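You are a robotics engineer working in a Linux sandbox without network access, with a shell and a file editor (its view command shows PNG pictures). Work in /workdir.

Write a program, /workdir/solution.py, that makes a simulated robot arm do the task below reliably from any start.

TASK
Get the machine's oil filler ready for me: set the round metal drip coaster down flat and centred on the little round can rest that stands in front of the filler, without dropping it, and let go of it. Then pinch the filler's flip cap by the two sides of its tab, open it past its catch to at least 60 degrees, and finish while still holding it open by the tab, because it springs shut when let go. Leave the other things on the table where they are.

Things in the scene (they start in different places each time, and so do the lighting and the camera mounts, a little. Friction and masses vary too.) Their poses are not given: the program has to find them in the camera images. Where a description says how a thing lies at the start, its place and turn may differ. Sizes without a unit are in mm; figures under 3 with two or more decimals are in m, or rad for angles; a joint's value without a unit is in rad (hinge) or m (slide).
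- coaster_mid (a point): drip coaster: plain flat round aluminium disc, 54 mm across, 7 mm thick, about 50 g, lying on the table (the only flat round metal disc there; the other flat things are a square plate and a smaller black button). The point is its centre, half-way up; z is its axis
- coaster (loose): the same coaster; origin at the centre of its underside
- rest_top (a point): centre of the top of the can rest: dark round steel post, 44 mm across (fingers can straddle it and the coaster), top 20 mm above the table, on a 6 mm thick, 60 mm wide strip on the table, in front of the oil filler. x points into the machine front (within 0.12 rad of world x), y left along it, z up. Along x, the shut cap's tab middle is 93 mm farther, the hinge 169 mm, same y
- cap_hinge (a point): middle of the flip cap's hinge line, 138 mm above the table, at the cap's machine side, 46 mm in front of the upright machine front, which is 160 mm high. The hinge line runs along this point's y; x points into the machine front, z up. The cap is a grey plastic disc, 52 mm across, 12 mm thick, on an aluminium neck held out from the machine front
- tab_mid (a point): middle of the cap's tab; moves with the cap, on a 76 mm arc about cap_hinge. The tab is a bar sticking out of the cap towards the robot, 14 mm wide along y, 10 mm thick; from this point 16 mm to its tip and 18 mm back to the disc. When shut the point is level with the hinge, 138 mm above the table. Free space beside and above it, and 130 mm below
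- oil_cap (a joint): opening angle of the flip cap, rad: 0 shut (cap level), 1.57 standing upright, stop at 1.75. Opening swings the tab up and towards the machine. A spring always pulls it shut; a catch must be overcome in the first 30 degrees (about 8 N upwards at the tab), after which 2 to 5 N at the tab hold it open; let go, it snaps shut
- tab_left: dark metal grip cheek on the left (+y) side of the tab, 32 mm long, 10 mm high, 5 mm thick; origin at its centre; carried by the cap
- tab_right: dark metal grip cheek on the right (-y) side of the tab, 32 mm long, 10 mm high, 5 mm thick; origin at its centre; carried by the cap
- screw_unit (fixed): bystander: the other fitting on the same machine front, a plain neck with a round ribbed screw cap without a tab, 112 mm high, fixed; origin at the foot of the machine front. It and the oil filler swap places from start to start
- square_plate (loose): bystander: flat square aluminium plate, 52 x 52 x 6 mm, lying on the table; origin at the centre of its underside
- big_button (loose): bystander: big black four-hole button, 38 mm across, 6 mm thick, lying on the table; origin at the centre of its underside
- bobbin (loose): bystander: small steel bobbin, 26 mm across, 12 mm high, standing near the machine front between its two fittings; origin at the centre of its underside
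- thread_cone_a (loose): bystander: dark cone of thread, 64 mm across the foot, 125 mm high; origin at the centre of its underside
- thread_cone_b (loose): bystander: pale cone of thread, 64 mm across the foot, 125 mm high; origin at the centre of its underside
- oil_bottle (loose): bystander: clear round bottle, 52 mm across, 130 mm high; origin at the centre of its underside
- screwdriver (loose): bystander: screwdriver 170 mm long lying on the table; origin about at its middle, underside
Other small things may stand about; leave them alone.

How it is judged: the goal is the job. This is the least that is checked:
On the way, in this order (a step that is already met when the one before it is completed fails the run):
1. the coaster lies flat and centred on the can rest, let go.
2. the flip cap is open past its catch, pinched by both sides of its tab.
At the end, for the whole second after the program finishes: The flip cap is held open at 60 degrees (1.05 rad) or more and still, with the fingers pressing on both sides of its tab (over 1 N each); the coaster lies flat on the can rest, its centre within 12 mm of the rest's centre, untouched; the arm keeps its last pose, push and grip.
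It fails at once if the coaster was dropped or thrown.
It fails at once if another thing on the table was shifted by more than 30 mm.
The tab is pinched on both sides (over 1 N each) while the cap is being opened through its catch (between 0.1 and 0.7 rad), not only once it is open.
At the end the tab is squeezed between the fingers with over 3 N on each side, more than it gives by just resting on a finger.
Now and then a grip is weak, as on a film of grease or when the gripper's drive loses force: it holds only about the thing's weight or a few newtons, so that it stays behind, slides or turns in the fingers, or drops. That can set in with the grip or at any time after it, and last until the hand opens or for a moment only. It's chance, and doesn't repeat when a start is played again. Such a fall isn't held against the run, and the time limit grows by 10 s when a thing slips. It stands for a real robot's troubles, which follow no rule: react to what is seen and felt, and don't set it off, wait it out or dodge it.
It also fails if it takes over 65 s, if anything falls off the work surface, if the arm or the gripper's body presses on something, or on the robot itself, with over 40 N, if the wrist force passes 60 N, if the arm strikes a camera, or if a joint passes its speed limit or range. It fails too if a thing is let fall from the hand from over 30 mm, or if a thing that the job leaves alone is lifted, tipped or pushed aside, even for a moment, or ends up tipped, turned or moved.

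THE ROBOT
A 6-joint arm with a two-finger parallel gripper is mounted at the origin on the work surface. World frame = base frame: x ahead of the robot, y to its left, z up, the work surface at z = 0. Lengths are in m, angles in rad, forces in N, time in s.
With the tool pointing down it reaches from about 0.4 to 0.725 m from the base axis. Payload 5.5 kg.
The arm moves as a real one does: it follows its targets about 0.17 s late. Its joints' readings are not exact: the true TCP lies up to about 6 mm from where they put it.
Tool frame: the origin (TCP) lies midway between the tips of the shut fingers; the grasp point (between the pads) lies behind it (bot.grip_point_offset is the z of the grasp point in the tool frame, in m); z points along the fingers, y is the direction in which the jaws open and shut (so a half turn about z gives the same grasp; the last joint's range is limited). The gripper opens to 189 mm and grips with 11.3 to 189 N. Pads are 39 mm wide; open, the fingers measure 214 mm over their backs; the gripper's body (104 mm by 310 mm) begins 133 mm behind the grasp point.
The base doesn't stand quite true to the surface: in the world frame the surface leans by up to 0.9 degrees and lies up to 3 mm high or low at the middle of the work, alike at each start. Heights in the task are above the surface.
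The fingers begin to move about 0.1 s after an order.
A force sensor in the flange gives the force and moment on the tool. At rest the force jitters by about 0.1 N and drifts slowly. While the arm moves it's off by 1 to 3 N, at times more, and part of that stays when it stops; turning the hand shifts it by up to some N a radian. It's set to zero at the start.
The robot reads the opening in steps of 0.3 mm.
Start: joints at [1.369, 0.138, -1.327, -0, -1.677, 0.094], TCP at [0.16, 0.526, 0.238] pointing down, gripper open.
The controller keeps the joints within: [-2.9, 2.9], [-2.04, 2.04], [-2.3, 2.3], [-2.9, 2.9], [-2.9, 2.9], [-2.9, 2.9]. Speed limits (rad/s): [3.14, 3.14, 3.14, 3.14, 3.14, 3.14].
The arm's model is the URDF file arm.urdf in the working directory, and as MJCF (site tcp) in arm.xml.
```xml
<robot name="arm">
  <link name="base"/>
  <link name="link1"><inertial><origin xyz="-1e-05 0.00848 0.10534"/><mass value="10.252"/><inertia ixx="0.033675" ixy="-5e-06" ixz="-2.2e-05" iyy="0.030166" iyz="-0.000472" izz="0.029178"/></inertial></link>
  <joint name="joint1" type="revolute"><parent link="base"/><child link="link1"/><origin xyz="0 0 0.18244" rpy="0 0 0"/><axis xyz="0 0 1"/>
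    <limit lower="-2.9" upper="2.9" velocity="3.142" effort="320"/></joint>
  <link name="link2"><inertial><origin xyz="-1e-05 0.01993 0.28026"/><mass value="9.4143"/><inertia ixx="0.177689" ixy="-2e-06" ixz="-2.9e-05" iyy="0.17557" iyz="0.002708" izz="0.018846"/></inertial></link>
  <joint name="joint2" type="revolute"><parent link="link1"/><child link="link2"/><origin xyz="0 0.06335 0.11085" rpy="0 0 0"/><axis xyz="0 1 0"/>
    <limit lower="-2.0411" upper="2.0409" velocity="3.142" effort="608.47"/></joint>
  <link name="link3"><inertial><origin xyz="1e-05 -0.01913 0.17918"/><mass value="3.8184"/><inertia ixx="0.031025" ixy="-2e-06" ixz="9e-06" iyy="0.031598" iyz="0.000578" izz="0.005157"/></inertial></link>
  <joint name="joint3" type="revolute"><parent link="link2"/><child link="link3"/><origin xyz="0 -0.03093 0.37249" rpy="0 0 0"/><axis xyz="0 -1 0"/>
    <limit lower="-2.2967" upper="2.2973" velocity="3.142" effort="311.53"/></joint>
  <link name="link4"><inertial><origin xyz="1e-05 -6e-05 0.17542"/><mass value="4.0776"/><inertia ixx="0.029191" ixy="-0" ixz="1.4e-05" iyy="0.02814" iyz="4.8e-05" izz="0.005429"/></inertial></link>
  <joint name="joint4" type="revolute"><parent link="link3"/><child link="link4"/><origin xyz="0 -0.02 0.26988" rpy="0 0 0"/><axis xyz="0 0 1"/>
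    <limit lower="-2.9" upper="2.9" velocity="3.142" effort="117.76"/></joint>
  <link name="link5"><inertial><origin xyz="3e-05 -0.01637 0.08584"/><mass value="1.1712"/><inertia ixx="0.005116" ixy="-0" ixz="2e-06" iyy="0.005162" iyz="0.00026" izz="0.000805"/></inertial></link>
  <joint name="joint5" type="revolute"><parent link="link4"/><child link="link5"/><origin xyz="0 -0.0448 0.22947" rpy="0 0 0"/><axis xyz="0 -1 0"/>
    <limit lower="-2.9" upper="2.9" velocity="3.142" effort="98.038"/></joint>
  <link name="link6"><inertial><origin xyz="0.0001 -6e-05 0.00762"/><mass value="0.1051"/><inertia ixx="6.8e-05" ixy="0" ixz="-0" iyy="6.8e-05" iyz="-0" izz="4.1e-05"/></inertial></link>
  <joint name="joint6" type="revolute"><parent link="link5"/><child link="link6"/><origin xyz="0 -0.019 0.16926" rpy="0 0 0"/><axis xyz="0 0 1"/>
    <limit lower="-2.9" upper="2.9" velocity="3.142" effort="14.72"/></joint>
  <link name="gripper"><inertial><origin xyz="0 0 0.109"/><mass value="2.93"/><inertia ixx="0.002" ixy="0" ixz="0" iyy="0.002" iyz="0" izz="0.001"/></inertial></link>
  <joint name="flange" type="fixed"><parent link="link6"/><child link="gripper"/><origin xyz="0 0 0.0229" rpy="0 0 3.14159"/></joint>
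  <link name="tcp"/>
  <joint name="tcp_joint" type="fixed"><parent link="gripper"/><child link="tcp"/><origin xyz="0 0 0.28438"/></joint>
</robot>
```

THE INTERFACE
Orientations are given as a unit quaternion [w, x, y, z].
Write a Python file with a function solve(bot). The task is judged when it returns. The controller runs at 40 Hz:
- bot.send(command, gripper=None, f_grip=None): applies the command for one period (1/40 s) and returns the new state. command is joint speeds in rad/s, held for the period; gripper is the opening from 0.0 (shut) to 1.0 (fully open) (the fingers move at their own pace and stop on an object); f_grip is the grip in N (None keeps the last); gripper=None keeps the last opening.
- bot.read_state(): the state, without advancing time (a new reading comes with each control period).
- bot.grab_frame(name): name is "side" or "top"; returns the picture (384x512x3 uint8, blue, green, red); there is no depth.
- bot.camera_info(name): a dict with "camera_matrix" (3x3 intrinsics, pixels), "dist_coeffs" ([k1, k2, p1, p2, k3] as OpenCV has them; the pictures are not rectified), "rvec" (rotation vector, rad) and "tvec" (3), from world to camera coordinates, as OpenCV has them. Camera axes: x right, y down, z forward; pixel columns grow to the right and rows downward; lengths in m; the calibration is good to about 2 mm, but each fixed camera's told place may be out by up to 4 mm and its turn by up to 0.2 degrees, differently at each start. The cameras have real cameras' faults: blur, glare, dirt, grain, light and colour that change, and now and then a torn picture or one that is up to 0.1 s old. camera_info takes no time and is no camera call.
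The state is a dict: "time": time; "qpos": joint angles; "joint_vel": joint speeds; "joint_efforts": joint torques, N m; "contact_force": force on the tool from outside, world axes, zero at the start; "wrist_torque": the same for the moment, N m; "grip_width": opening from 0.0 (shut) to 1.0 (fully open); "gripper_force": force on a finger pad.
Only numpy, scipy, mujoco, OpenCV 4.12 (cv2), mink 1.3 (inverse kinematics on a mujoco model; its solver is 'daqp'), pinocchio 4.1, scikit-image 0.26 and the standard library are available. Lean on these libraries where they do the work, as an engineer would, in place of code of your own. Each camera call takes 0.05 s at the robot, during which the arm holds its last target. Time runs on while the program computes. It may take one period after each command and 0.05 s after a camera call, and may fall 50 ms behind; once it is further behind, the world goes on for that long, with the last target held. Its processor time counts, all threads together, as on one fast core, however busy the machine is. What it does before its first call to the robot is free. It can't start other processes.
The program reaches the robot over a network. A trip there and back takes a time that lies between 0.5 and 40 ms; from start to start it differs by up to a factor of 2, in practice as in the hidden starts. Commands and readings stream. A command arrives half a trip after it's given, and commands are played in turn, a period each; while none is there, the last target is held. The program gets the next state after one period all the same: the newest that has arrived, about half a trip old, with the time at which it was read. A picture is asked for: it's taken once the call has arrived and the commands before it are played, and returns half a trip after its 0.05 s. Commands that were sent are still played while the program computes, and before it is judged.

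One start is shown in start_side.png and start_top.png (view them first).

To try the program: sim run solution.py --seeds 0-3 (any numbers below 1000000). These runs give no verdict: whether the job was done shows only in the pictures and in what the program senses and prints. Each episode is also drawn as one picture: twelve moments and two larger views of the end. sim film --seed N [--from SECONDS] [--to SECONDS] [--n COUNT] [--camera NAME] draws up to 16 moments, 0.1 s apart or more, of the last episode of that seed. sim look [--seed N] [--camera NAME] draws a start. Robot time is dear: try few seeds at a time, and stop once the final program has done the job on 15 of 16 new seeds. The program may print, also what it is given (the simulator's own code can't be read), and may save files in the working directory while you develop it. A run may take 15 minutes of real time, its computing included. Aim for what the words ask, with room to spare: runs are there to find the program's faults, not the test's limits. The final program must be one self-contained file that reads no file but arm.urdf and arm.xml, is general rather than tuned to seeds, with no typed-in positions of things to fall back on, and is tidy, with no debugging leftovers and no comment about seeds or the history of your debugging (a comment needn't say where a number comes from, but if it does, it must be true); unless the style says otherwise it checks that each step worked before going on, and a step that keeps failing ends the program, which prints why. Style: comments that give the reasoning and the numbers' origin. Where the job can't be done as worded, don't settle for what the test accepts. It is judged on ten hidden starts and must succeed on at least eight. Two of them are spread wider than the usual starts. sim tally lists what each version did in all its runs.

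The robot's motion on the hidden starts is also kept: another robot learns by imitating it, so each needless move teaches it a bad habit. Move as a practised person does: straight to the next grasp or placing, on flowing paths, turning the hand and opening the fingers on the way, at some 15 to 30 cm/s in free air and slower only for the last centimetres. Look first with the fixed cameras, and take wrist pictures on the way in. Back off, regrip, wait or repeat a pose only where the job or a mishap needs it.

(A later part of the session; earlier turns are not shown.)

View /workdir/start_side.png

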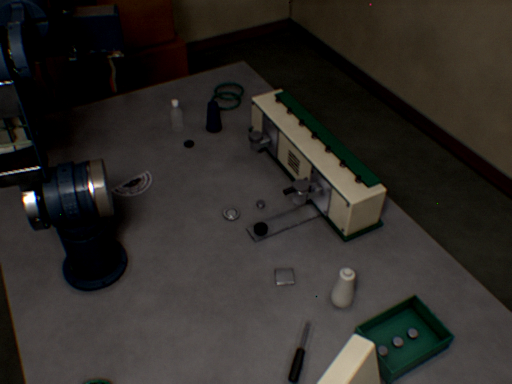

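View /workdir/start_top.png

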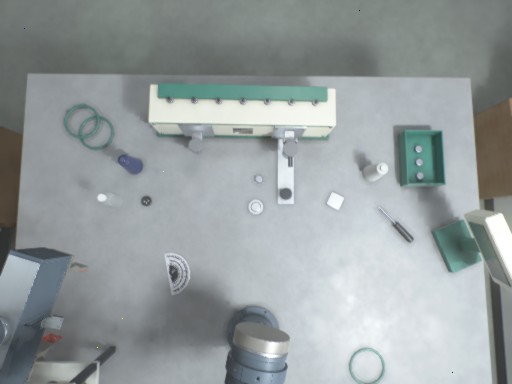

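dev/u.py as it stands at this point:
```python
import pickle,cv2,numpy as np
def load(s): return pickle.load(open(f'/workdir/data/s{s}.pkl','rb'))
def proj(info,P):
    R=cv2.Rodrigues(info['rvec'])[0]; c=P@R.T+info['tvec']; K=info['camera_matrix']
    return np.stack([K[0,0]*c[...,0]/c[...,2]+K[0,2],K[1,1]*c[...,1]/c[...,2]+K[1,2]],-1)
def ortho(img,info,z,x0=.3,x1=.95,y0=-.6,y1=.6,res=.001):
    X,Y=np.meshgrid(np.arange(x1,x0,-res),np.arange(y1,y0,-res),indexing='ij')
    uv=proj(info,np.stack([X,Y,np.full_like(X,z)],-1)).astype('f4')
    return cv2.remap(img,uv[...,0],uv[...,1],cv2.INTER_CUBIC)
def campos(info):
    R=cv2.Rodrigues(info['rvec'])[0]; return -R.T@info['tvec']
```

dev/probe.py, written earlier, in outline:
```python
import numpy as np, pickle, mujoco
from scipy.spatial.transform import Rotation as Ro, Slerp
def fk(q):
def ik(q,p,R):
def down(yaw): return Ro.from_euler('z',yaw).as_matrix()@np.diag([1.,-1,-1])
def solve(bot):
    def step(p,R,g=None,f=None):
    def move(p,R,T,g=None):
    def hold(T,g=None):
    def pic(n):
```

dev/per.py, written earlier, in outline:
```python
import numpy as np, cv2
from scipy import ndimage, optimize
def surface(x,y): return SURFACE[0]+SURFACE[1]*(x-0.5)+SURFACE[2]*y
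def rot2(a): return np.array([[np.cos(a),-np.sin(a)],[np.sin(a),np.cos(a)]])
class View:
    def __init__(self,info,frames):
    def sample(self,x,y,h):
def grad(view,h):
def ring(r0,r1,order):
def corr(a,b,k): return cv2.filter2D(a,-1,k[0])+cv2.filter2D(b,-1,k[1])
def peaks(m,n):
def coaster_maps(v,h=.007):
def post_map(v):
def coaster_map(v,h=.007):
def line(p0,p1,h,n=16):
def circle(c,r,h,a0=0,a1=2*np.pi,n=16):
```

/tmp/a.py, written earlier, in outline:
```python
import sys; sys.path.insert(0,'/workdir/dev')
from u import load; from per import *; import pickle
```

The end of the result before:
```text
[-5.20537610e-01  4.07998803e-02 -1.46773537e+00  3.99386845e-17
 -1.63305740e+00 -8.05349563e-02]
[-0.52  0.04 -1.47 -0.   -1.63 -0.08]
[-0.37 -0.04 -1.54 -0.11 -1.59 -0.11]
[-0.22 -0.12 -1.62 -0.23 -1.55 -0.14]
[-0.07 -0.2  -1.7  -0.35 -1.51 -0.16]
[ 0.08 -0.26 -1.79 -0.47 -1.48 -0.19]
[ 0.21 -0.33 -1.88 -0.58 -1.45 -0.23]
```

```bash
cd /workdir; sim run dev/probe.py --seeds 18; cat > /tmp/a.py <<'E'
import sys; sys.path.insert(0,'/workdir/dev')
from u import *; from probe import fk
D=pickle.load(open('data/probe.pkl','rb'))
r=[]
for n,p in D['pics'].items():
    i=np.mean(p['side'],0).astype('f4'); a,R=fk(p['q'])
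    # plane of the tool that faces the camera best
    ax=1 if n!='c' else 0
    U,W=np.meshgrid(np.arange(-.18,.18,.0005),np.arange(-.3,.05,.0005))
    P=a+U[...,None]*R[:,ax]+W[...,None]*R[:,2]
    uv=proj(D['info']['side'],P).astype('f4'); o=cv2.remap(i,uv[...,0],uv[...,1],cv2.INTER_CUBIC); o=(255*(np.clip(o,0,255)/255)**.6).astype('u1')
    for k in range(-3,4): cv2.line(o,(360+k*100,0),(360+k*100,700),(0,255,255) if k else (0,0,255),1)
    for k in range(7): cv2.line(o,(0,k*100),(720,k*100),(0,255,255) if k!=6 else (0,0,255),1)
    r.append(o)
cv2.imwrite('/tmp/o.png',np.vstack([np.hstack(r[:2]),np.hstack(r[2:])]))
E
python /tmp/a.py
```

View /tmp/o.png

```text
seed 18: ran (45.14 s, 0.06 s of it while the program computed)
  peaks (forces smoothed over 0.04 s; joint_speed as a share of its limit): {'wrist_N': 17.81, 'joint_speed': 0.9}
  printed:
    (array([0.16021672, 0.52593816, 0.23802852]), array([[ 2.91489046e-01,  9.56574126e-01, -2.78082241e-04],
           [ 9.56573723e-01, -2.91489178e-01, -8.78539684e-04],
           [-9.21446295e-04, -9.92147027e-06, -9.99999575e-01]]))
    touch 0 [ 0.37023  0.40028 -0.00697] [ 1.1 -0.3  6.2] [-0.34  0.21 -0.11]
    touch 0 [ 0.38048  0.09984 -0.00409] [-0.7  1.2 12.4] [-0.35  0.92 -0.22]
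    touch 0 [ 0.54036 -0.04992 -0.00276] [0.2 1.2 9.7] [-0.08  0.67 -0.17]
    touch 0 [ 0.56036 -0.20001 -0.00201] [1.5 1.7 8.5] [ 0.04  0.31 -0.1 ]
    touch 0 [ 0.42033 -0.38015 -0.002  ] [ 0.5  3.  10.8] [ 0.34  0.38 -0.11]
    touch 0 [ 0.40024 -0.20046 -0.00256] [-0.4  2.9 11.6] [ 0.31  0.85 -0.21]
    touch -1.57 [ 0.40036 -0.20006 -0.00266] [ 3.2 -0.3  9. ] [ 0.33  0.69 -0.21]
    touch 1.2 [ 0.40037 -0.20006 -0.00266] [-2.2  1.2  9.5] [0.25 0.32 0.03]
seed 18 drawn, picture: /workdir/pics/film_29_18.png
1 run
```

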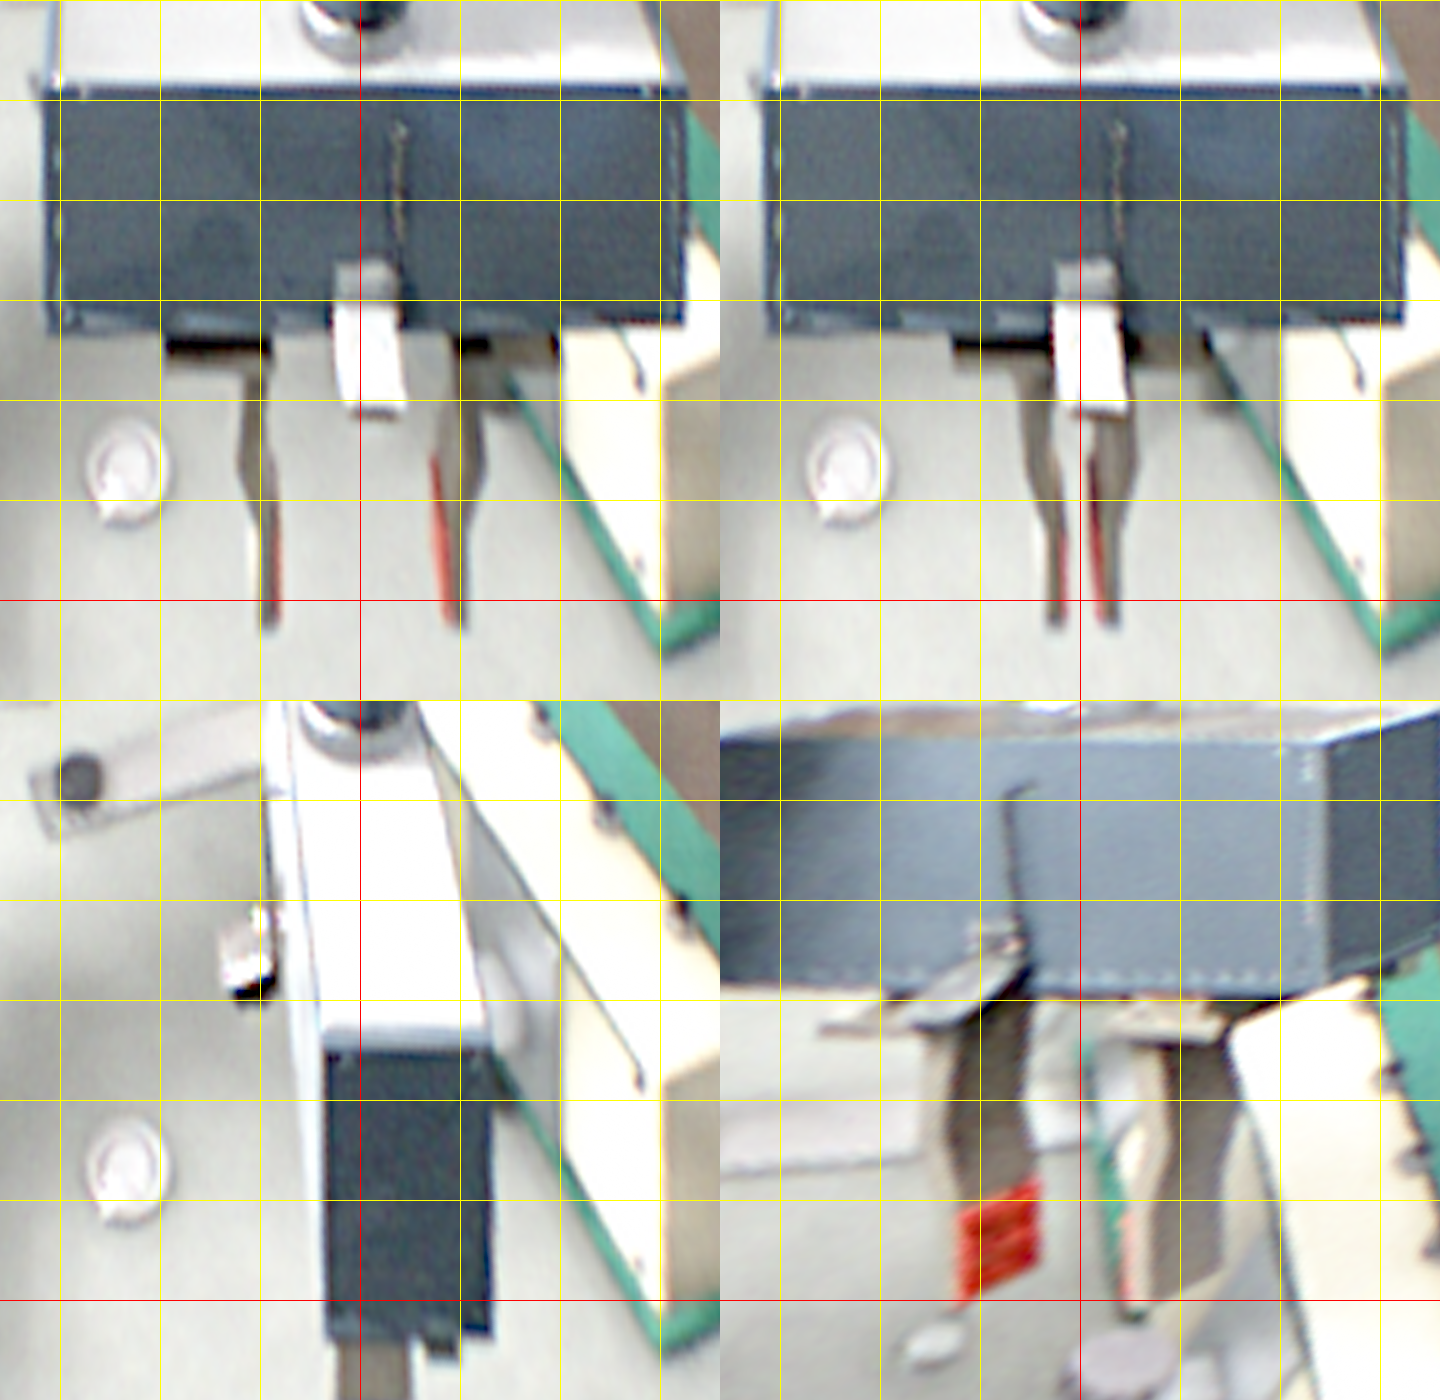

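```bash
cd /workdir; cat > /tmp/a.py <<'E'
import sys; sys.path.insert(0,'/workdir/dev')
from u import load; import per; from per import *; import pickle
np.set_printoptions(precision=2,suppress=True,linewidth=200)
T=np.array([[.37,.4,-6.97],[.38,.1,-4.09],[.4,.15,-4.40],[.54,-.05,-2.76],[.56,-.2,-2.01],[.42,-.38,-2.0],[.4,-.2,-2.6],[.36,-.25,-2.6]])
A=np.c_[np.ones(8),T[:,0]-.5,T[:,1],np.hypot(T[:,0],T[:,1])-.5]; c=np.linalg.lstsq(A,T[:,2],rcond=None)[0]; print(c,A@c-T[:,2])
F=pickle.load(open('data/fit.pkl','rb'))
def model(v,pose):
    p,n,h=circle([0,0],.022,.02); to=rot2(-pose[2])@(v.eye[:2]-pose[:2]); h=np.where(n@to>0,.006,.02)
    return [(p,n,h),line([.215,-.14],[.215,-.06],.16),line([.215,.06],[.215,.14],.16),line([.08,-.007],[.106,-.007],.143),line([.106,.007],[.08,.007],.143)]
for S in [(0,0,0),(-.002,.005,-.005)]:
  per.SURFACE[:]=S; D=[]
  for s in range(24):
    d=load(s); V=[View(d[c+'_info'],d[c][:3]) for c in ['top','side']]; r=[]
    for v,sg in zip(V,[[2,1,1,1,1],[2,1,1,0,0]]):
        x0=F[s][0]/[1,1,5]; E=model(v,F[s][0])
        f=lambda x:-(np.tanh(steps(v,x*[1,1,5],E)/1.).mean(1)*sg).sum()
        r.append(optimize.minimize(f,x0,method='Nelder-Mead',options=dict(initial_simplex=x0+np.r_[np.zeros((1,3)),np.eye(3)*.003],xatol=5e-5)).x*[1,1,5])
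    D.append(np.r_[r[0],(r[1]-r[0])*1e3])
    if S[0]: print(s,D[-1],steps(V[0],r[0],model(V[0],r[0])).mean(1),steps(V[1],r[1],model(V[1],r[1])).mean(1))
  D=np.array(D); A=np.c_[np.ones(24),D[:,1]]; c=np.linalg.lstsq(A,D[:,3:],rcond=None)[0]; print(c,(D[:,3:]-A@c).std(0))
E
python /tmp/a.py
```

```text
[-3.13  9.18 -5.84 -6.38] [ 0.03 -0.04 -0.05  0.02 -0.   -0.06  0.06  0.04]
[[ -4.08  -2.74   1.66]
 [  1.08 -10.59  -7.74]] [4.15 5.25 4.08]
0 [ 0.49 -0.14 -0.12 -8.56 -2.75 -0.42] [0.44 0.36 0.34 0.51 0.59] [ 0.91  0.83  0.64 -0.31  0.05]
1 [  0.46  -0.07   0.11  -0.37 -13.9   -7.58] [0.34 0.31 0.36 0.47 0.42] [0.66 0.73 0.61 0.48 0.09]
2 [ 0.42 -0.23 -0.1  -1.34  3.87 -1.52] [0.4  0.5  0.48 0.18 0.31] [0.6  1.21 1.02 0.76 0.2 ]
3 [ 0.42 -0.26  0.02 -2.57 -2.69 -4.12] [0.4  0.49 0.51 0.21 0.43] [ 0.66  1.53  1.51 -1.43 -0.31]
4 [ 0.47 -0.17 -0.1  -1.51  0.32  0.43] [0.43 0.27 0.31 0.47 0.65] [ 1.14  0.83  0.67 -0.08  1.21]
5 [ 0.47  0.22 -0.05 -2.93 -0.16  6.92] [0.38 0.3  0.27 0.57 0.37] [0.53 0.14 0.16 0.5  0.13]
6 [ 0.46  0.24 -0.03  3.45  1.52  3.07] [0.43 0.34 0.32 0.77 0.49] [0.99 0.62 0.62 0.31 0.64]
7 [ 0.47 -0.21 -0.06 -2.79  4.32 -2.25] [0.47 0.55 0.53 0.12 0.3 ] [ 0.6   0.66  0.74 -0.89 -0.29]
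8 [  0.4    0.2    0.07  -6.88 -10.54   2.37] [0.46 0.27 0.3  0.61 0.39] [0.78 0.54 0.52 0.23 0.32]
9 [  0.5    0.06   0.07 -12.61   0.3   -2.49] [0.42 0.16 0.13 0.46 0.44] [0.93 0.64 0.58 0.57 0.43]
10 [ 0.42 -0.08 -0.09 -2.44  5.03 -1.81] [0.4  0.32 0.31 0.49 0.55] [1.05 0.92 0.79 0.2  0.55]
11 [ 0.46  0.26 -0.11  4.16  4.83 -2.34] [0.28 0.11 0.15 0.39 0.36] [ 0.83  0.42  0.55 -0.4   0.15]
12 [ 0.44 -0.01 -0.08 -7.61  0.86 13.7 ] [0.45 0.51 0.51 0.52 0.52] [ 1.14  1.1   1.33 -1.19  0.36]
13 [ 0.45 -0.05 -0.06 -8.37  1.21  2.62] [0.37 0.42 0.39 0.48 0.42] [ 0.82  1.37  1.25 -0.53  0.41]
14 [ 0.48  0.13  0.09 -3.51 -7.08 -4.89] [0.41 0.49 0.54 0.54 0.26] [ 0.57  0.68  0.68 -0.62 -0.12]
15 [ 0.45  0.09 -0.11 -3.55 -4.98 -6.3 ] [0.44 0.51 0.56 0.55 0.47] [ 1.15  1.08  1.03 -0.15 -0.02]
16 [ 0.47 -0.12 -0.04  1.1   0.6   1.22] [0.44 0.38 0.39 0.6  0.62] [ 1.23  0.87  0.77 -0.33  0.51]
17 [ 0.42  0.17 -0.03  1.37 -2.98  2.27] [0.48 0.33 0.31 0.7  0.55] [ 0.86  0.64  0.53 -0.84  0.25]
18 [ 0.5   0.24 -0.1  -0.77  5.37 -7.93] [0.35 0.14 0.27 0.58 0.38] [0.47 0.37 0.49 0.55 0.46]
19 [ 0.42  0.24 -0.1  -1.06 -2.06 -1.09] [0.42 0.46 0.51 0.5  0.23] [ 1.01  0.85  0.92 -0.32  0.24]
20 [ 0.46  0.17  0.01 -2.46 -4.56  0.24] [0.35 0.31 0.32 0.49 0.47] [0.98 0.64 0.51 0.02 0.78]
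21 [  0.51   0.28  -0.1   -9.66 -11.47  -4.43] [0.41 0.55 0.55 0.68 0.25] [ 0.74  0.98  0.88 -0.24  0.15]
22 [ 0.5   0.22  0.04 -3.46  4.29 -5.69] [0.44 0.55 0.63 0.74 0.02] [ 0.69  0.87  0.78 -0.83  0.14]
23 [ 0.43 -0.11 -0.09 -8.85 -1.43  4.88] [0.44 0.46 0.47 0.6  0.45] [ 0.8   0.97  1.01 -1.31 -0.23]
[[-3.53 -1.13 -0.56]
 [ 3.29 -4.58 -1.66]] [4.12 5.16 4.8 ]
```

```bash
cd /workdir; cat > solution.py <<'E'
"""Put the drip coaster on the can rest, then hold the oil filler's flip cap open.

The hand points straight down throughout. Poses are (x, y, h, yaw): h is the height of
the finger tips above the table, and at yaw 0 the jaws open along world y. "Filler
coordinates" start at the centre of the can rest, x into the machine and y to the left.
Sizes are those of the task description unless a comment names another source.
"""
from collections import deque

import cv2
import mink
import mujoco
import numpy as np
from scipy import ndimage, optimize

DT = 1 / 40
TRIES = 4                   # per step; a retry takes 3 to 9 s of the 65 s

# ---- The things ----
COASTER_D, COASTER_H = 0.054, 0.007
POST_R, POST_H = 0.022, 0.020
STRIP_HALF_W, STRIP_H = 0.030, 0.006
TAB_W, TAB_TOP = 0.014, 0.143
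TAB_X = (0.077, 0.109)      # its middle at 93 mm, and the cheeks 32 mm long
CAP_X, CAP_R = 0.137, 0.026
HINGE_X, HINGE_H = 0.169, 0.138
FRONT_X, FRONT_H = 0.215, 0.160
FRONT_ENDS = (0.148, 0.468)  # from the filler to the near and far end; measured in pictures

# ---- The hand ----
FULL_WIDTH = 0.189
COASTER_OPENING = 0.078     # 12 mm a side; the place is known to about 6 mm
TAB_OPENING = 0.040         # 13 mm a side
COASTER_GRIP = 20.0         # N; the coaster weighs 0.5 N
TAB_GRIP = 25.0             # N; friction has to carry the 8 N of the catch
TIP_GAP = 0.0015            # tips above the table, which leaves 5.5 mm of pad on the rim
CARRY_H = 0.048             # clears the post and the screwdriver, yet a fall stays short
TRAVEL_H = 0.175            # clears the cones, the bottle and the machine

# The tab turns between the pads about a point PIVOT_R from the hinge and PIVOT_DEPTH above
# the tips. The pads' corners are hypot(19.5, 16) = 25 mm from that point and the cap's
# disc begins 58 mm from the hinge, so they pass the disc with 6 mm to spare.
PIVOT_R, PIVOT_DEPTH = 0.089, 0.016
# With the hand at 80 degrees on that arc, a tab that is between the pads at all stands at
# 65 degrees or more, so a firm pinch proves the angle. The stop is at 100 degrees.
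OPEN_ANGLE = np.radians(80)


class Failure(Exception):
    """A step that could not be done; the text says why."""


def table_z(x, y):
    """Height of the table as the joint readings see it.

    Fitted, to 0.1 mm, to eight finger-tip touches spread over the work area. The plane
    is the table's lean, alike at each start; the radial term is the arm's reading error.
    """
    return -0.0031 + 0.0092 * (x - 0.5) - 0.0058 * y - 0.0064 * (np.hypot(x, y) - 0.5)


def turn(angle):
    return np.array([[np.cos(angle), -np.sin(angle)], [np.sin(angle), np.cos(angle)]])


def to_world(frame, points):
    """Points given in a plane frame (x, y, yaw), as world x and y."""
    return np.asarray(points) @ turn(frame[2]).T + frame[:2]


def to_local(frame, points):
    return (np.asarray(points) - frame[:2]) @ turn(frame[2])


# ======================================== Seeing ========================================

CELL = 0.002                # grid of the plan views; a pixel of the top camera is 3.6 mm
GRID = np.stack(np.meshgrid(np.arange(0.26, 0.78, CELL), np.arange(-0.60, 0.60, CELL),
                            indexing="ij"), axis=-1)    # all of the table that is in reach


class View:
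    """A fixed camera's picture, which can be read at any point of the scene."""

    def __init__(self, bot, name, frames=3):
        info = bot.camera_info(name)
        self.rotation = cv2.Rodrigues(np.asarray(info["rvec"], float))[0]
        self.shift = np.asarray(info["tvec"], float)
        self.matrix = np.asarray(info["camera_matrix"], float)
        self.eye = -self.rotation.T @ self.shift
        # Levelling removes flicker, and the median removes grain and torn pictures.
        greys = [cv2.cvtColor(bot.grab_frame(name), cv2.COLOR_BGR2GRAY) for _ in range(frames)]
        level = np.mean(greys)
        grey = np.median([g * (level / max(g.mean(), 1.0)) for g in greys], axis=0)
        grey = cv2.undistort(grey.astype(np.float32), self.matrix, np.asarray(info["dist_coeffs"]))
        # In the logarithm an edge is equally strong in light and in shadow. The offset
        # keeps the grain of nearly black pixels from looking like edges.
        self.image = np.log(grey + 12)

    def read(self, xy, h):
        """Log brightness at a (rows, columns, 2) array of places h above the table."""
        z = h + table_z(xy[..., 0], xy[..., 1])
        ray = (np.dstack([xy, z]) @ self.rotation.T + self.shift) @ self.matrix.T
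        pixels = (ray[..., :2] / ray[..., 2:]).astype(np.float32)
        return cv2.remap(self.image, pixels, None, cv2.INTER_CUBIC, borderMode=cv2.BORDER_REPLICATE)

    def slopes(self, h):
        """Brightness gradient (x, y) of the plan view of the level h."""
        return np.array(np.gradient(cv2.GaussianBlur(self.read(GRID, h), (0, 0), 0.8)))

    def contrast(self, frame, edges):
        """For each model edge, how much brighter it is outside than inside (-1 to 1)."""
        points, normals, h = (np.array(part) for part in zip(*edges))
        # 3 mm to either side is about the blur of the pictures.
        step = (self.read(to_world(frame, points + 0.003 * normals), h)
                - self.read(to_world(frame, points - 0.003 * normals), h))
        return np.tanh(step).mean(axis=1)


def line_edge(start, end, h):
    """A straight model edge whose outside is to the right of start -> end."""
    along = np.subtract(end, start)
    normal = np.array([along[1], -along[0]]) / np.linalg.norm(along)
    return np.linspace(start, end, 24), np.tile(normal, (24, 1)), np.full(24, h)


def round_edge(radius, h):
    angles = np.linspace(0, 2 * np.pi, 24, endpoint=False)
    normals = np.column_stack([np.cos(angles), np.sin(angles)])
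    return radius * normals, normals, np.full(24, h)


def ring_score(slopes, radius, floor):
    """For each grid cell, how steadily it gets brighter outwards at that radius (-1 to 1).

    Only the direction of the gradient counts, as long as it is stronger than floor.
    """
    directions = slopes / np.sqrt((slopes ** 2).sum(axis=0) + floor ** 2)
    offsets = np.mgrid[-16:17, -16:17] * CELL
    distance = np.hypot(*offsets)
    ring = np.abs(distance - radius) < 0.9 * CELL
    kernels = offsets * ring / (np.maximum(distance, CELL) * ring.sum())
    return sum(cv2.filter2D(d, -1, k.astype(np.float32)) for d, k in zip(directions, kernels))


def best_cells(score, count):
    """The places of the highest separate peaks of a score over GRID."""
    peak = score == cv2.dilate(score, np.ones((15, 15), np.uint8))
    return GRID[peak][np.argsort(-score[peak])[:count]]


def refine(score, start, steps):
    """The maximum of score near start, found to a fiftieth of the given first steps."""
    simplex = np.vstack([np.zeros(len(start)), np.eye(len(start))])
    result = optimize.minimize(lambda u: -score(start + u * steps), simplex[0], method="Nelder-Mead",
                               options={"initial_simplex": simplex, "xatol": 0.02, "fatol": 1.0})
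    return start + result.x * steps


def filler_edges(view, frame):
    """Edges that are dark inside: post, machine top (left, right) and tab (two sides)."""
    points, normals, _ = round_edge(POST_R, POST_H)
    # The post is dark all over, so on the camera's side its outline is its foot.
    near = normals @ to_local(frame, view.eye[:2]) > 0
    return [(points, normals, np.where(near, STRIP_H, POST_H)),
            line_edge((FRONT_X, 0.06), (FRONT_X, 0.14), FRONT_H),
            line_edge((FRONT_X, -0.14), (FRONT_X, -0.06), FRONT_H),
            line_edge((TAB_X[0], -TAB_W / 2), (TAB_X[1], -TAB_W / 2), TAB_TOP),
            line_edge((TAB_X[1], TAB_W / 2), (TAB_X[0], TAB_W / 2), TAB_TOP)]


def fit_filler(view, guesses, weights):
    """The filler frame that suits the picture best, and its mean contrast."""
    def score(frame, edges):
        return np.average(view.contrast(frame, edges), weights=weights)

    edges = filler_edges(view, guesses[0])
    start = max(guesses, key=lambda frame: score(frame, edges))
    edges = filler_edges(view, start)
    frame = refine(lambda frame: score(frame, edges), start, np.array([0.002, 0.002, 0.01]))
    return frame, score(frame, edges)


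class Scene:
    """Where the filler stands, from both cameras."""

    def __init__(self, top, side):
        # Any dark disc may be the post; only the real one has the tab and machine behind it.
        discs = best_cells(ring_score(top.slopes(POST_H), POST_R, 0.03), 4)
        guesses = [np.r_[disc, yaw] for disc in discs for yaw in np.arange(-0.24, 0.25, 0.015)]
        from_top, contrast = fit_filler(top, guesses, [2, 1, 1, 1, 1])
        if contrast < 0.15:     # the true pose gave 0.27 or more in sample pictures
            raise Failure("the can rest and the filler cannot be made out")

        # From the side the tab glints, so it is left out there.
        shifts = np.arange(-0.016, 0.017, 0.004)
        guesses = [from_top + (dx, dy, 0) for dx in shifts for dy in shifts]
        self.from_side, contrast = fit_filler(side, guesses, [2, 1, 1, 0, 0])
        gap = self.from_side - from_top
        if contrast < 0.15 or np.hypot(*gap[:2]) > 0.022 or abs(gap[2]) > 0.03:
            self.from_side, gap = from_top, np.zeros(3)
        # The cameras' errors are independent, so their mean is better than either. The
        # side camera looks along y at a slant and counts less in that direction.
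        self.frame = from_top + gap * (0.5, 0.3, 0.4)
        self.top_error = (from_top - self.frame)[:2]

        # The machine's top edge runs on towards the other fitting, left or right.
        left, right = top.contrast(from_top, [line_edge((FRONT_X, 0.2), (FRONT_X, 0.44), FRONT_H),
                                              line_edge((FRONT_X, -0.44), (FRONT_X, -0.2), FRONT_H)])
        self.ends = np.array([-FRONT_ENDS[0], FRONT_ENDS[1]]) * (1 if left > right else -1)

    def pose(self, x, y, h):
        """The hand's pose at a point in filler coordinates, jaws along the hinge."""
        return np.r_[to_world(self.frame, (x, y)), h, self.frame[2]]

    def on_arc(self, angle):
        """The hand's pose for holding the cap at an opening angle."""
        return self.pose(HINGE_X - PIVOT_R * np.cos(angle), 0,
                         HINGE_H + PIVOT_R * np.sin(angle) - PIVOT_DEPTH)


def find_coaster(top):
    """The coaster's centre as the top camera has it, or None.

    From above it is a bright disc with a dark groove of 17 mm radius (measured in
    pictures). The plate has no groove, and the button and the post are dark.
    """
    slopes = top.slopes(COASTER_H)
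    grain = np.sqrt(np.median((slopes ** 2).sum(axis=0))) + 1e-3
    rings = ((COASTER_D / 2, -1.0), (0.0195, 0.5), (0.014, -0.5))      # radius, weight
    score = sum(weight * ring_score(slopes, radius, grain) for radius, weight in rings)
    if score.max() < 1.25:      # in sample pictures: coaster over 1.6, all else under 1.1
        return None
    rim = [round_edge(COASTER_D / 2, COASTER_H)]
    return refine(lambda xy: -top.contrast(np.r_[xy, 0], rim)[0], best_cells(score, 1)[0], CELL / 2)


def box_distance(points, half_sizes):
    """Distance of points from a rectangle about the origin; negative inside."""
    over = np.abs(points) - half_sizes
    return np.linalg.norm(np.maximum(over, 0), axis=-1) + np.minimum(over.max(axis=-1), 0)


def grasp_yaw(top, scene, seen):
    """The least turn of the hand that keeps it clear of the coaster's neighbours."""
    # Any clear edge near the coaster, but for its own rim and shadow, counts as a thing.
    strength = np.hypot(*top.slopes(STRIP_H))
    strength = np.clip((strength - 4 * np.median(strength)) / 0.02, 0, 1)
    distance = np.linalg.norm(GRID - seen, axis=-1)
    near = (distance > COASTER_D / 2 + 0.009) & (distance < 0.13) & (strength > 0)
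    things, strength = GRID[near] - scene.top_error, strength[near]
    corners = [(FRONT_X + 0.13, scene.ends[0]), (FRONT_X, scene.ends[0]),
               (FRONT_X, scene.ends[1]), (FRONT_X + 0.13, scene.ends[1])]
    machine = to_world(scene.frame, np.linspace(corners[:-1], corners[1:], 100).reshape(-1, 2))
    cap = to_world(scene.frame, np.vstack([round_edge(CAP_R, 0)[0] + (CAP_X, 0), [(TAB_X[0], 0)]]))

    def cost(yaw):
        def crowding(points, half_sizes, margin):
            gap = box_distance(to_local(np.r_[seen - scene.top_error, yaw], points), half_sizes)
            return np.maximum(1 - gap / margin, 0)

        body = (0.052, 0.155)
        return (0.2 * strength @ np.minimum(crowding(things, (0.020, 0.052), 0.018), 1) ** 2
                # The fingers' slides (sized from pictures) could only meet a cone or the bottle.
                + 0.004 * strength @ np.minimum(crowding(things, (0.025, 0.095), 0.018), 1)
                # The body comes down to 146 mm: below the machine's top, just above the cap.
                + 20 * crowding(machine, body, 0.025).max() ** 2
                + 2 * min(crowding(cap, body, 0.010).max(), 2)
                + 0.6 * abs(yaw - scene.frame[2]))

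    return min(scene.frame[2] + np.radians(np.arange(-85, 91, 5)), key=cost)


# ======================================== Moving ========================================

def rounded(points, radius):
    """Closely spaced points along a polyline whose corners are cut by parabolas."""
    points = np.asarray(points)
    u = np.linspace(0, 1, 40)[:, None]
    pieces, here = [], points[0]
    for i in range(1, len(points) - 1):
        corner, onward = points[i], points[i + 1] - points[i]
        room = np.linalg.norm(onward) * (0.8 if i == len(points) - 2 else 0.5)
        entry = corner + (here - corner) * min(0.8, radius / (np.linalg.norm(here - corner) + 1e-9))
        leave = corner + onward * min(radius, room) / (np.linalg.norm(onward) + 1e-9)
        pieces += [here + u * (entry - here), (1 - u) ** 2 * entry + 2 * u * (1 - u) * corner + u ** 2 * leave]
        here = leave
    return np.vstack(pieces + [here + u * (points[-1] - here)])


def timed(path, speed, end_speed):
    """One point of the path for each control period, starting from rest."""
    length = np.r_[0, np.cumsum(np.linalg.norm(np.diff(path, axis=0), axis=1))]
    s = np.linspace(0, length[-1] + 1e-6, 400)
    left = s[-1] - s
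    # 0.6 m/s^2 at both ends. In the last centimetres the speed falls with the distance
    # left, so that the arm, 0.17 s late, has caught up when it arrives.
    v = np.minimum.reduce([np.full_like(s, speed), np.sqrt(0.01 ** 2 + 1.2 * s),
                           np.sqrt(end_speed ** 2 + 1.2 * left), end_speed + 5 * left])
    t = np.r_[0, np.cumsum(2 * np.diff(s) / (v[1:] + v[:-1]))]
    ticks = np.interp(np.arange(0, t[-1] + DT, DT), t, s)
    smooth = ndimage.gaussian_filter1d(ticks, 1.5, mode="nearest")
    return np.column_stack([np.interp(np.r_[smooth, s[-1]], length, axis) for axis in path.T])


def ease(u):
    u = np.clip(u, 0, 1)
    return u * u * (3 - 2 * u)


class Arm:
    """Follows poses through joint speeds, and keeps the newest readings."""

    def __init__(self, bot):
        self.bot = bot
        model = mujoco.MjModel.from_xml_path("arm.xml")
        self.state = bot.read_state()
        self.commanded = mink.Configuration(model, self.state["qpos"])
        self.measured = mink.Configuration(model, self.state["qpos"])
        self.task = mink.FrameTask("tcp", "site", position_cost=1.0, orientation_cost=0.3)
        self.limits = [mink.ConfigurationLimit(model)]
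        self.forces = deque([self.state["contact_force"]], maxlen=12)
        self.target = self.pose

    @property
    def pose(self):
        self.measured.update(self.state["qpos"])
        tcp = self.measured.get_transform_frame_to_world("tcp", "site").as_matrix()
        x, y, z = tcp[:3, 3]
        return np.array([x, y, z - table_z(x, y), np.arctan2(tcp[1, 0], tcp[0, 0])])

    @property
    def width(self):
        return self.state["grip_width"] * FULL_WIDTH

    @property
    def bump(self):
        """The force gained in the last 0.3 s; the sensor's offset changes more slowly."""
        return self.forces[-1] - self.forces[0]

    def step(self, pose, opening=None, grip=None):
        """Command a pose, and perhaps the fingers, for one period."""
        x, y, h, yaw = self.target = np.array(pose)
        down = mink.SO3.from_z_radians(yaw) @ mink.SO3.from_x_radians(np.pi)
        self.task.set_target(mink.SE3.from_rotation_and_translation(down, np.array([x, y, h + table_z(x, y)])))
        speeds = mink.solve_ik(self.commanded, [self.task], DT, "daqp", damping=1e-6, limits=self.limits)
        speeds /= max(1, np.abs(speeds).max() / 2.5)        # the limit is 3.14 rad/s
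        self.commanded.integrate_inplace(speeds, DT)
        self.state = self.bot.send(speeds, None if opening is None else opening / FULL_WIDTH, grip)
        self.forces.append(self.state["contact_force"])

    def wait(self, seconds, until=lambda: False):
        """Hold the target; True as soon as the condition is met, False after the time."""
        for _ in range(round(seconds / DT)):
            if until():
                return True
            self.step(self.target)
        return until()

    def route(self, vias, goal, radius=0.03, speed=0.28, end_speed=0.015):
        """Poses along a flowing path from the present target through vias to the goal."""
        points = timed(rounded([p[:3] for p in [self.target, *vias, goal]], radius), speed, end_speed)
        # The turn is made in the middle of the way, clear of the things at both ends.
        share = ease((np.linspace(0, 1, len(points)) - 0.15) / 0.55)
        return np.column_stack([points, self.target[3] + share * (goal[3] - self.target[3])])

    def halt(self):
        """Stop pushing: take back the lead that the target has over the arm."""
        self.step(self.pose)

    def open_to(self, opening):
        self.step(self.target, opening)
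        if not self.wait(1.0, lambda: self.width > opening - 0.012):
            raise Failure("the fingers do not open")

    def close(self, grip):
        """Close the fingers until they have stopped on something, or are shut."""
        widths = deque(maxlen=3)
        start = self.width

        def stopped():
            widths.append(self.width)
            return len(widths) == 3 and np.ptp(widths) < 0.0005 and self.width < start - 0.003

        self.step(self.target, 0.0, grip)
        self.wait(1.0, stopped)


def at_height(pose, h):
    return np.r_[pose[:2], h, pose[3]]


# ======================================= The job =======================================

def holds_coaster(arm):
    return abs(arm.width - COASTER_D) < 0.005


def grasp_coaster(arm, goal, vias):
    """Come down around the coaster and grip it; True if it is held firmly."""
    for pose in arm.route(vias, goal, radius=0.11):
        arm.step(pose, COASTER_OPENING)
        if arm.pose[2] < 0.03 and arm.bump[2] > 8:      # well over the sensor's error in motion
            arm.halt()
            break
    arm.wait(0.5, lambda: arm.pose[2] < arm.target[2] + 0.001 or arm.bump[2] > 8)
    arm.close(COASTER_GRIP)
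    arm.wait(0.2, lambda: arm.state["gripper_force"] > COASTER_GRIP / 2)
    return holds_coaster(arm) and arm.state["gripper_force"] > COASTER_GRIP / 2


def carry_coaster(arm, scene):
    """Carry the coaster to the rest and let go of it there; False if it was lost."""
    start = arm.pose
    seat = POST_H + min(start[2], COASTER_H)     # the tips' height when it lies on the post
    goal = scene.pose(0, 0, seat + 0.002)
    vias = [at_height(arm.target, CARRY_H), at_height(goal, CARRY_H)]
    # From a place near the machine, first back out at 45 degrees to pass the fittings.
    x, y = to_local(scene.frame, start[:2])
    if x > 0.075:
        vias.insert(1, scene.pose(0.05, y - np.sign(y) * min(x - 0.05, abs(y) / 2), CARRY_H))
    for pose in arm.route(vias, goal, radius=0.05, speed=0.25, end_speed=0.008):
        arm.step(pose)
        if not holds_coaster(arm):
            return False

    # The contact is stiff (about 2 N for each mm/s), so the last millimetres are slow. By
    # 3 mm below the seat the coaster is down even if it slid up in the fingers unfelt.
    while arm.pose[2] > seat - 0.003 and arm.target[2] > seat - 0.008:
        arm.step(arm.target - (0, 0, 0.008 * DT, 0))
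        if not holds_coaster(arm):
            return False
        if arm.bump[2] > 3 and arm.pose[2] < seat + 0.003:
            break
    arm.halt()
    arm.open_to(COASTER_OPENING)
    return True


def reach_tab(arm, scene, vias):
    """Bring the fingers to either side of the shut cap's tab, narrowing them on the way."""
    goal = scene.on_arc(0)
    for pose in arm.route(vias, goal, speed=0.2):
        clear_of_coaster = arm.pose[2] > POST_H + COASTER_H + 0.012
        arm.step(pose, TAB_OPENING if clear_of_coaster else None)


def holds_tab(arm):
    return abs(arm.width - TAB_W) < 0.003


def pinch_tab(arm, scene):
    """Close on the tab and centre the hand on it. Returns the sensor's zero, or None."""
    arm.wait(0.4, lambda: np.linalg.norm((arm.pose - arm.target)[:3]) < 0.0015)
    zero = np.mean(list(arm.forces)[-3:], axis=0)
    across = np.r_[turn(scene.frame[2])[:, 1], 0]
    arm.close(TAB_GRIP)
    # A finger that meets the tab first stalls the other, and the opening that is left
    # tells how far off the hand is; the push tells to which side.
    push = (arm.state["contact_force"] - zero) @ across
    shift = np.sign(push) * max(arm.width - TAB_W, 0) / 2
    for _ in range(4):
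        arm.step(arm.target + np.r_[across * shift / 4, 0])
    for _ in range(60):
        push = (arm.state["contact_force"] - zero) @ across
        if arm.width < TAB_W + 0.0008 and abs(push) < TAB_GRIP / 2:
            return zero
        arm.step(arm.target + np.r_[across * 0.0003 * push * DT, 0])
    return None


def open_cap(arm, scene, zero):
    """Swing the pinched tab along its arc; True if it is still pinched at the top."""
    offset = (arm.target - scene.on_arc(0))[:3]
    forward, across = np.r_[turn(scene.frame[2])[:, 0], 0], np.r_[turn(scene.frame[2])[:, 1], 0]
    for angle in OPEN_ANGLE * ease(np.linspace(0, 1, 72)):
        force = arm.state["contact_force"] - zero
        x, _ = to_local(scene.frame, arm.pose[:2])
        now = np.arctan2(arm.pose[2] + PIVOT_DEPTH - HINGE_H, HINGE_X - x)
        outward = -np.cos(now) * forward + (0, 0, np.sin(now))
        for axis in (across, outward):
            load = force @ axis
            offset += axis * 0.0004 * (load - np.clip(load, -4, 4)) * DT
        arm.step(scene.on_arc(angle) + np.r_[offset, 0])
        if not holds_tab(arm):
            return False
    arm.wait(0.5)
    return holds_tab(arm)


def solve(bot):
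    top, side = View(bot, "top"), View(bot, "side")
    scene = Scene(top, side)
    seen = find_coaster(top)
    goal = np.r_[seen - scene.top_error, TIP_GAP, grasp_yaw(top, scene, seen)]
    print(scene.frame, scene.top_error, scene.from_side, goal)
    arm = Arm(bot)
    print(grasp_coaster(arm, goal, [at_height(goal, TRAVEL_H)]), arm.state["time"])
    print(carry_coaster(arm, scene), arm.state["time"])
    reach_tab(arm, scene, [at_height(arm.target, CARRY_H)])
    bot.keep = bot.grab_frame("side")
    zero = pinch_tab(arm, scene)
    print(zero, arm.state["time"])
    print(open_cap(arm, scene, zero), arm.state["time"])
E
cat > dev/off.py <<'E'
import sys,time; sys.path[:0]=['/workdir/dev','/workdir']
from u import load; from solution import *
class B:
    def __init__(s,d): s.d=d; s.i=0
    def camera_info(s,n): return s.d[n+'_info']
    def grab_frame(s,n): s.i+=1; return s.d[n][s.i%len(s.d[n])]
T=[]
for s in range(int(sys.argv[1]),int(sys.argv[2])):
    b=B(load(s)); t=time.process_time(); top,side=View(b,'top'),View(b,'side'); sc=Scene(top,side); c=find_coaster(top); y=grasp_yaw(top,sc,c)
    print(s,sc.frame.round(4),(sc.top_error*1e3).round(1),sc.ends,c.round(4),(to_local(sc.frame,c)*1e3).round(),round(np.degrees(y-sc.frame[2])),'%.2f'%(time.process_time()-t))
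    k=np.arange(.16,-.16,-.001); G=np.stack(np.meshgrid(k,k,indexing='ij'),-1)+c
    p=cv2.cvtColor(cv2.normalize(top.read(G,.007),None,0,255,cv2.NORM_MINMAX).astype('u1'),cv2.COLOR_GRAY2BGR)
    def poly(P,col): cv2.polylines(p,[np.round(160-(P-c)[:,::-1]*1e3).astype('i4')],True,col,1,16)
    for a,bb in [(.02,.052),(.025,.095),(.052,.155)]: poly(to_world(np.r_[c,y],[(a,bb),(a,-bb),(-a,-bb),(-a,bb)]),(0,0,255))
    f=sc.frame+np.r_[sc.top_error,0]
    poly(to_world(f,[(FRONT_X,sc.ends[0]),(FRONT_X,sc.ends[1])]),(255,0,0)); poly(to_world(f,np.vstack([round_edge(CAP_R,0)[0]+(CAP_X,0),[(.077,0)]])),(255,0,0))
    cv2.putText(p,str(s),(3,15),0,.6,(0,255,255),2); T.append(p)
cv2.imwrite('/tmp/o.png',np.vstack([np.hstack(T[i:i+6]) for i in range(0,len(T),6)]))
E
OMP_NUM_THREADS=1 python dev/off.py 0 24
```

View /tmp/o.png

```text
0 [ 0.4849 -0.1367 -0.1156] [4.  0.7] [-0.148  0.468] [0.5366 0.2495] [  7. 389.] -55 0.28
1 [ 0.4603 -0.0716  0.1067] [-0.1  3.7] [-0.148  0.468] [ 0.5049 -0.2736] [  23. -206.] -5 0.26
2 [ 0.4168 -0.2271 -0.0974] [ 0.5 -2.1] [-0.148  0.468] [ 0.5049 -0.002 ] [ 66. 233.] 0 0.27
3 [ 0.4201 -0.2592  0.0217] [1. 0.] [-0.148  0.468] [ 0.4742 -0.0917] [ 58. 166.] 25 0.34
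4 [ 0.4677 -0.1656 -0.0988] [ 0.4 -0.3] [-0.148  0.468] [0.4573 0.4156] [-68. 577.] 0 0.20
5 [ 0.4721  0.2253 -0.0493] [ 1.2 -1. ] [ 0.148 -0.468] [ 0.3682 -0.2424] [ -81. -472.] 0 0.19
6 [ 0.4619  0.2394 -0.0266] [-2.  -0.7] [ 0.148 -0.468] [ 0.4106 -0.127 ] [ -42. -368.] 0 0.19
7 [ 0.4672 -0.2051 -0.0606] [ 1.2 -1.7] [-0.148  0.468] [ 0.4519 -0.1049] [-21.  99.] 15 0.20
8 [0.393  0.1983 0.0715] [2.9 2.1] [ 0.148 -0.468] [0.4401 0.3522] [ 58. 150.] -20 0.19
9 [0.498  0.0626 0.0681] [ 5.9 -0.5] [ 0.148 -0.468] [0.6047 0.3926] [129. 322.] 15 0.21
10 [ 0.4241 -0.0808 -0.0865] [ 1.  -1.7] [-0.148  0.468] [0.5455 0.0775] [107. 168.] -10 0.21
11 [ 0.4673  0.2644 -0.1091] [-2.3 -1.6] [ 0.148 -0.468] [ 0.4241 -0.3026] [  19. -568.] 0 0.21
12 [ 0.4341 -0.0121 -0.076 ] [ 3.4 -0.3] [-0.148  0.468] [0.4043 0.2664] [-51. 275.] -50 0.19
13 [ 0.4509 -0.0544 -0.055 ] [ 3.8 -0.3] [-0.148  0.468] [0.4376 0.2978] [-33. 351.] 0 0.19
14 [0.4748 0.1269 0.09  ] [1.5 1.7] [ 0.148 -0.468] [ 0.5548 -0.013 ] [  67. -147.] 20 0.19
15 [ 0.4485  0.0859 -0.1079] [1.6 1.2] [ 0.148 -0.468] [0.4102 0.2637] [-57. 173.] 0 0.20
16 [ 0.4679 -0.1176 -0.0355] [-1.1 -0.5] [-0.148  0.468] [0.4928 0.0033] [ 21. 122.] -30 0.20
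17 [ 0.4186  0.1655 -0.0291] [-1.   0.6] [ 0.148 -0.468] [0.4548 0.0582] [  39. -106.] 50 0.20
18 [ 0.5031  0.2449 -0.0988] [ 0.2 -2.1] [ 0.148 -0.468] [ 0.4213 -0.0297] [ -54. -281.] 5 0.21
19 [ 0.4193  0.236  -0.1013] [0.3 0.2] [ 0.148 -0.468] [ 0.5228 -0.338 ] [ 161. -561.] -85 0.20
20 [0.4575 0.1715 0.0075] [0.9 0.7] [ 0.148 -0.468] [ 0.3923 -0.4607] [ -70. -632.] -80 0.21
21 [ 0.5093  0.2825 -0.0998] [4.5 2.2] [ 0.148 -0.468] [0.5773 0.0541] [  90. -220.] 10 0.20
22 [0.4969 0.2199 0.0356] [ 1.4 -1.6] [ 0.148 -0.468] [ 0.4928 -0.2352] [ -20. -455.] 5 0.18
23 [ 0.4278 -0.1101 -0.0915] [ 4.1 -0.1] [-0.148  0.468] [0.4577 0.2822] [ -6. 393.] 0 0.19
```

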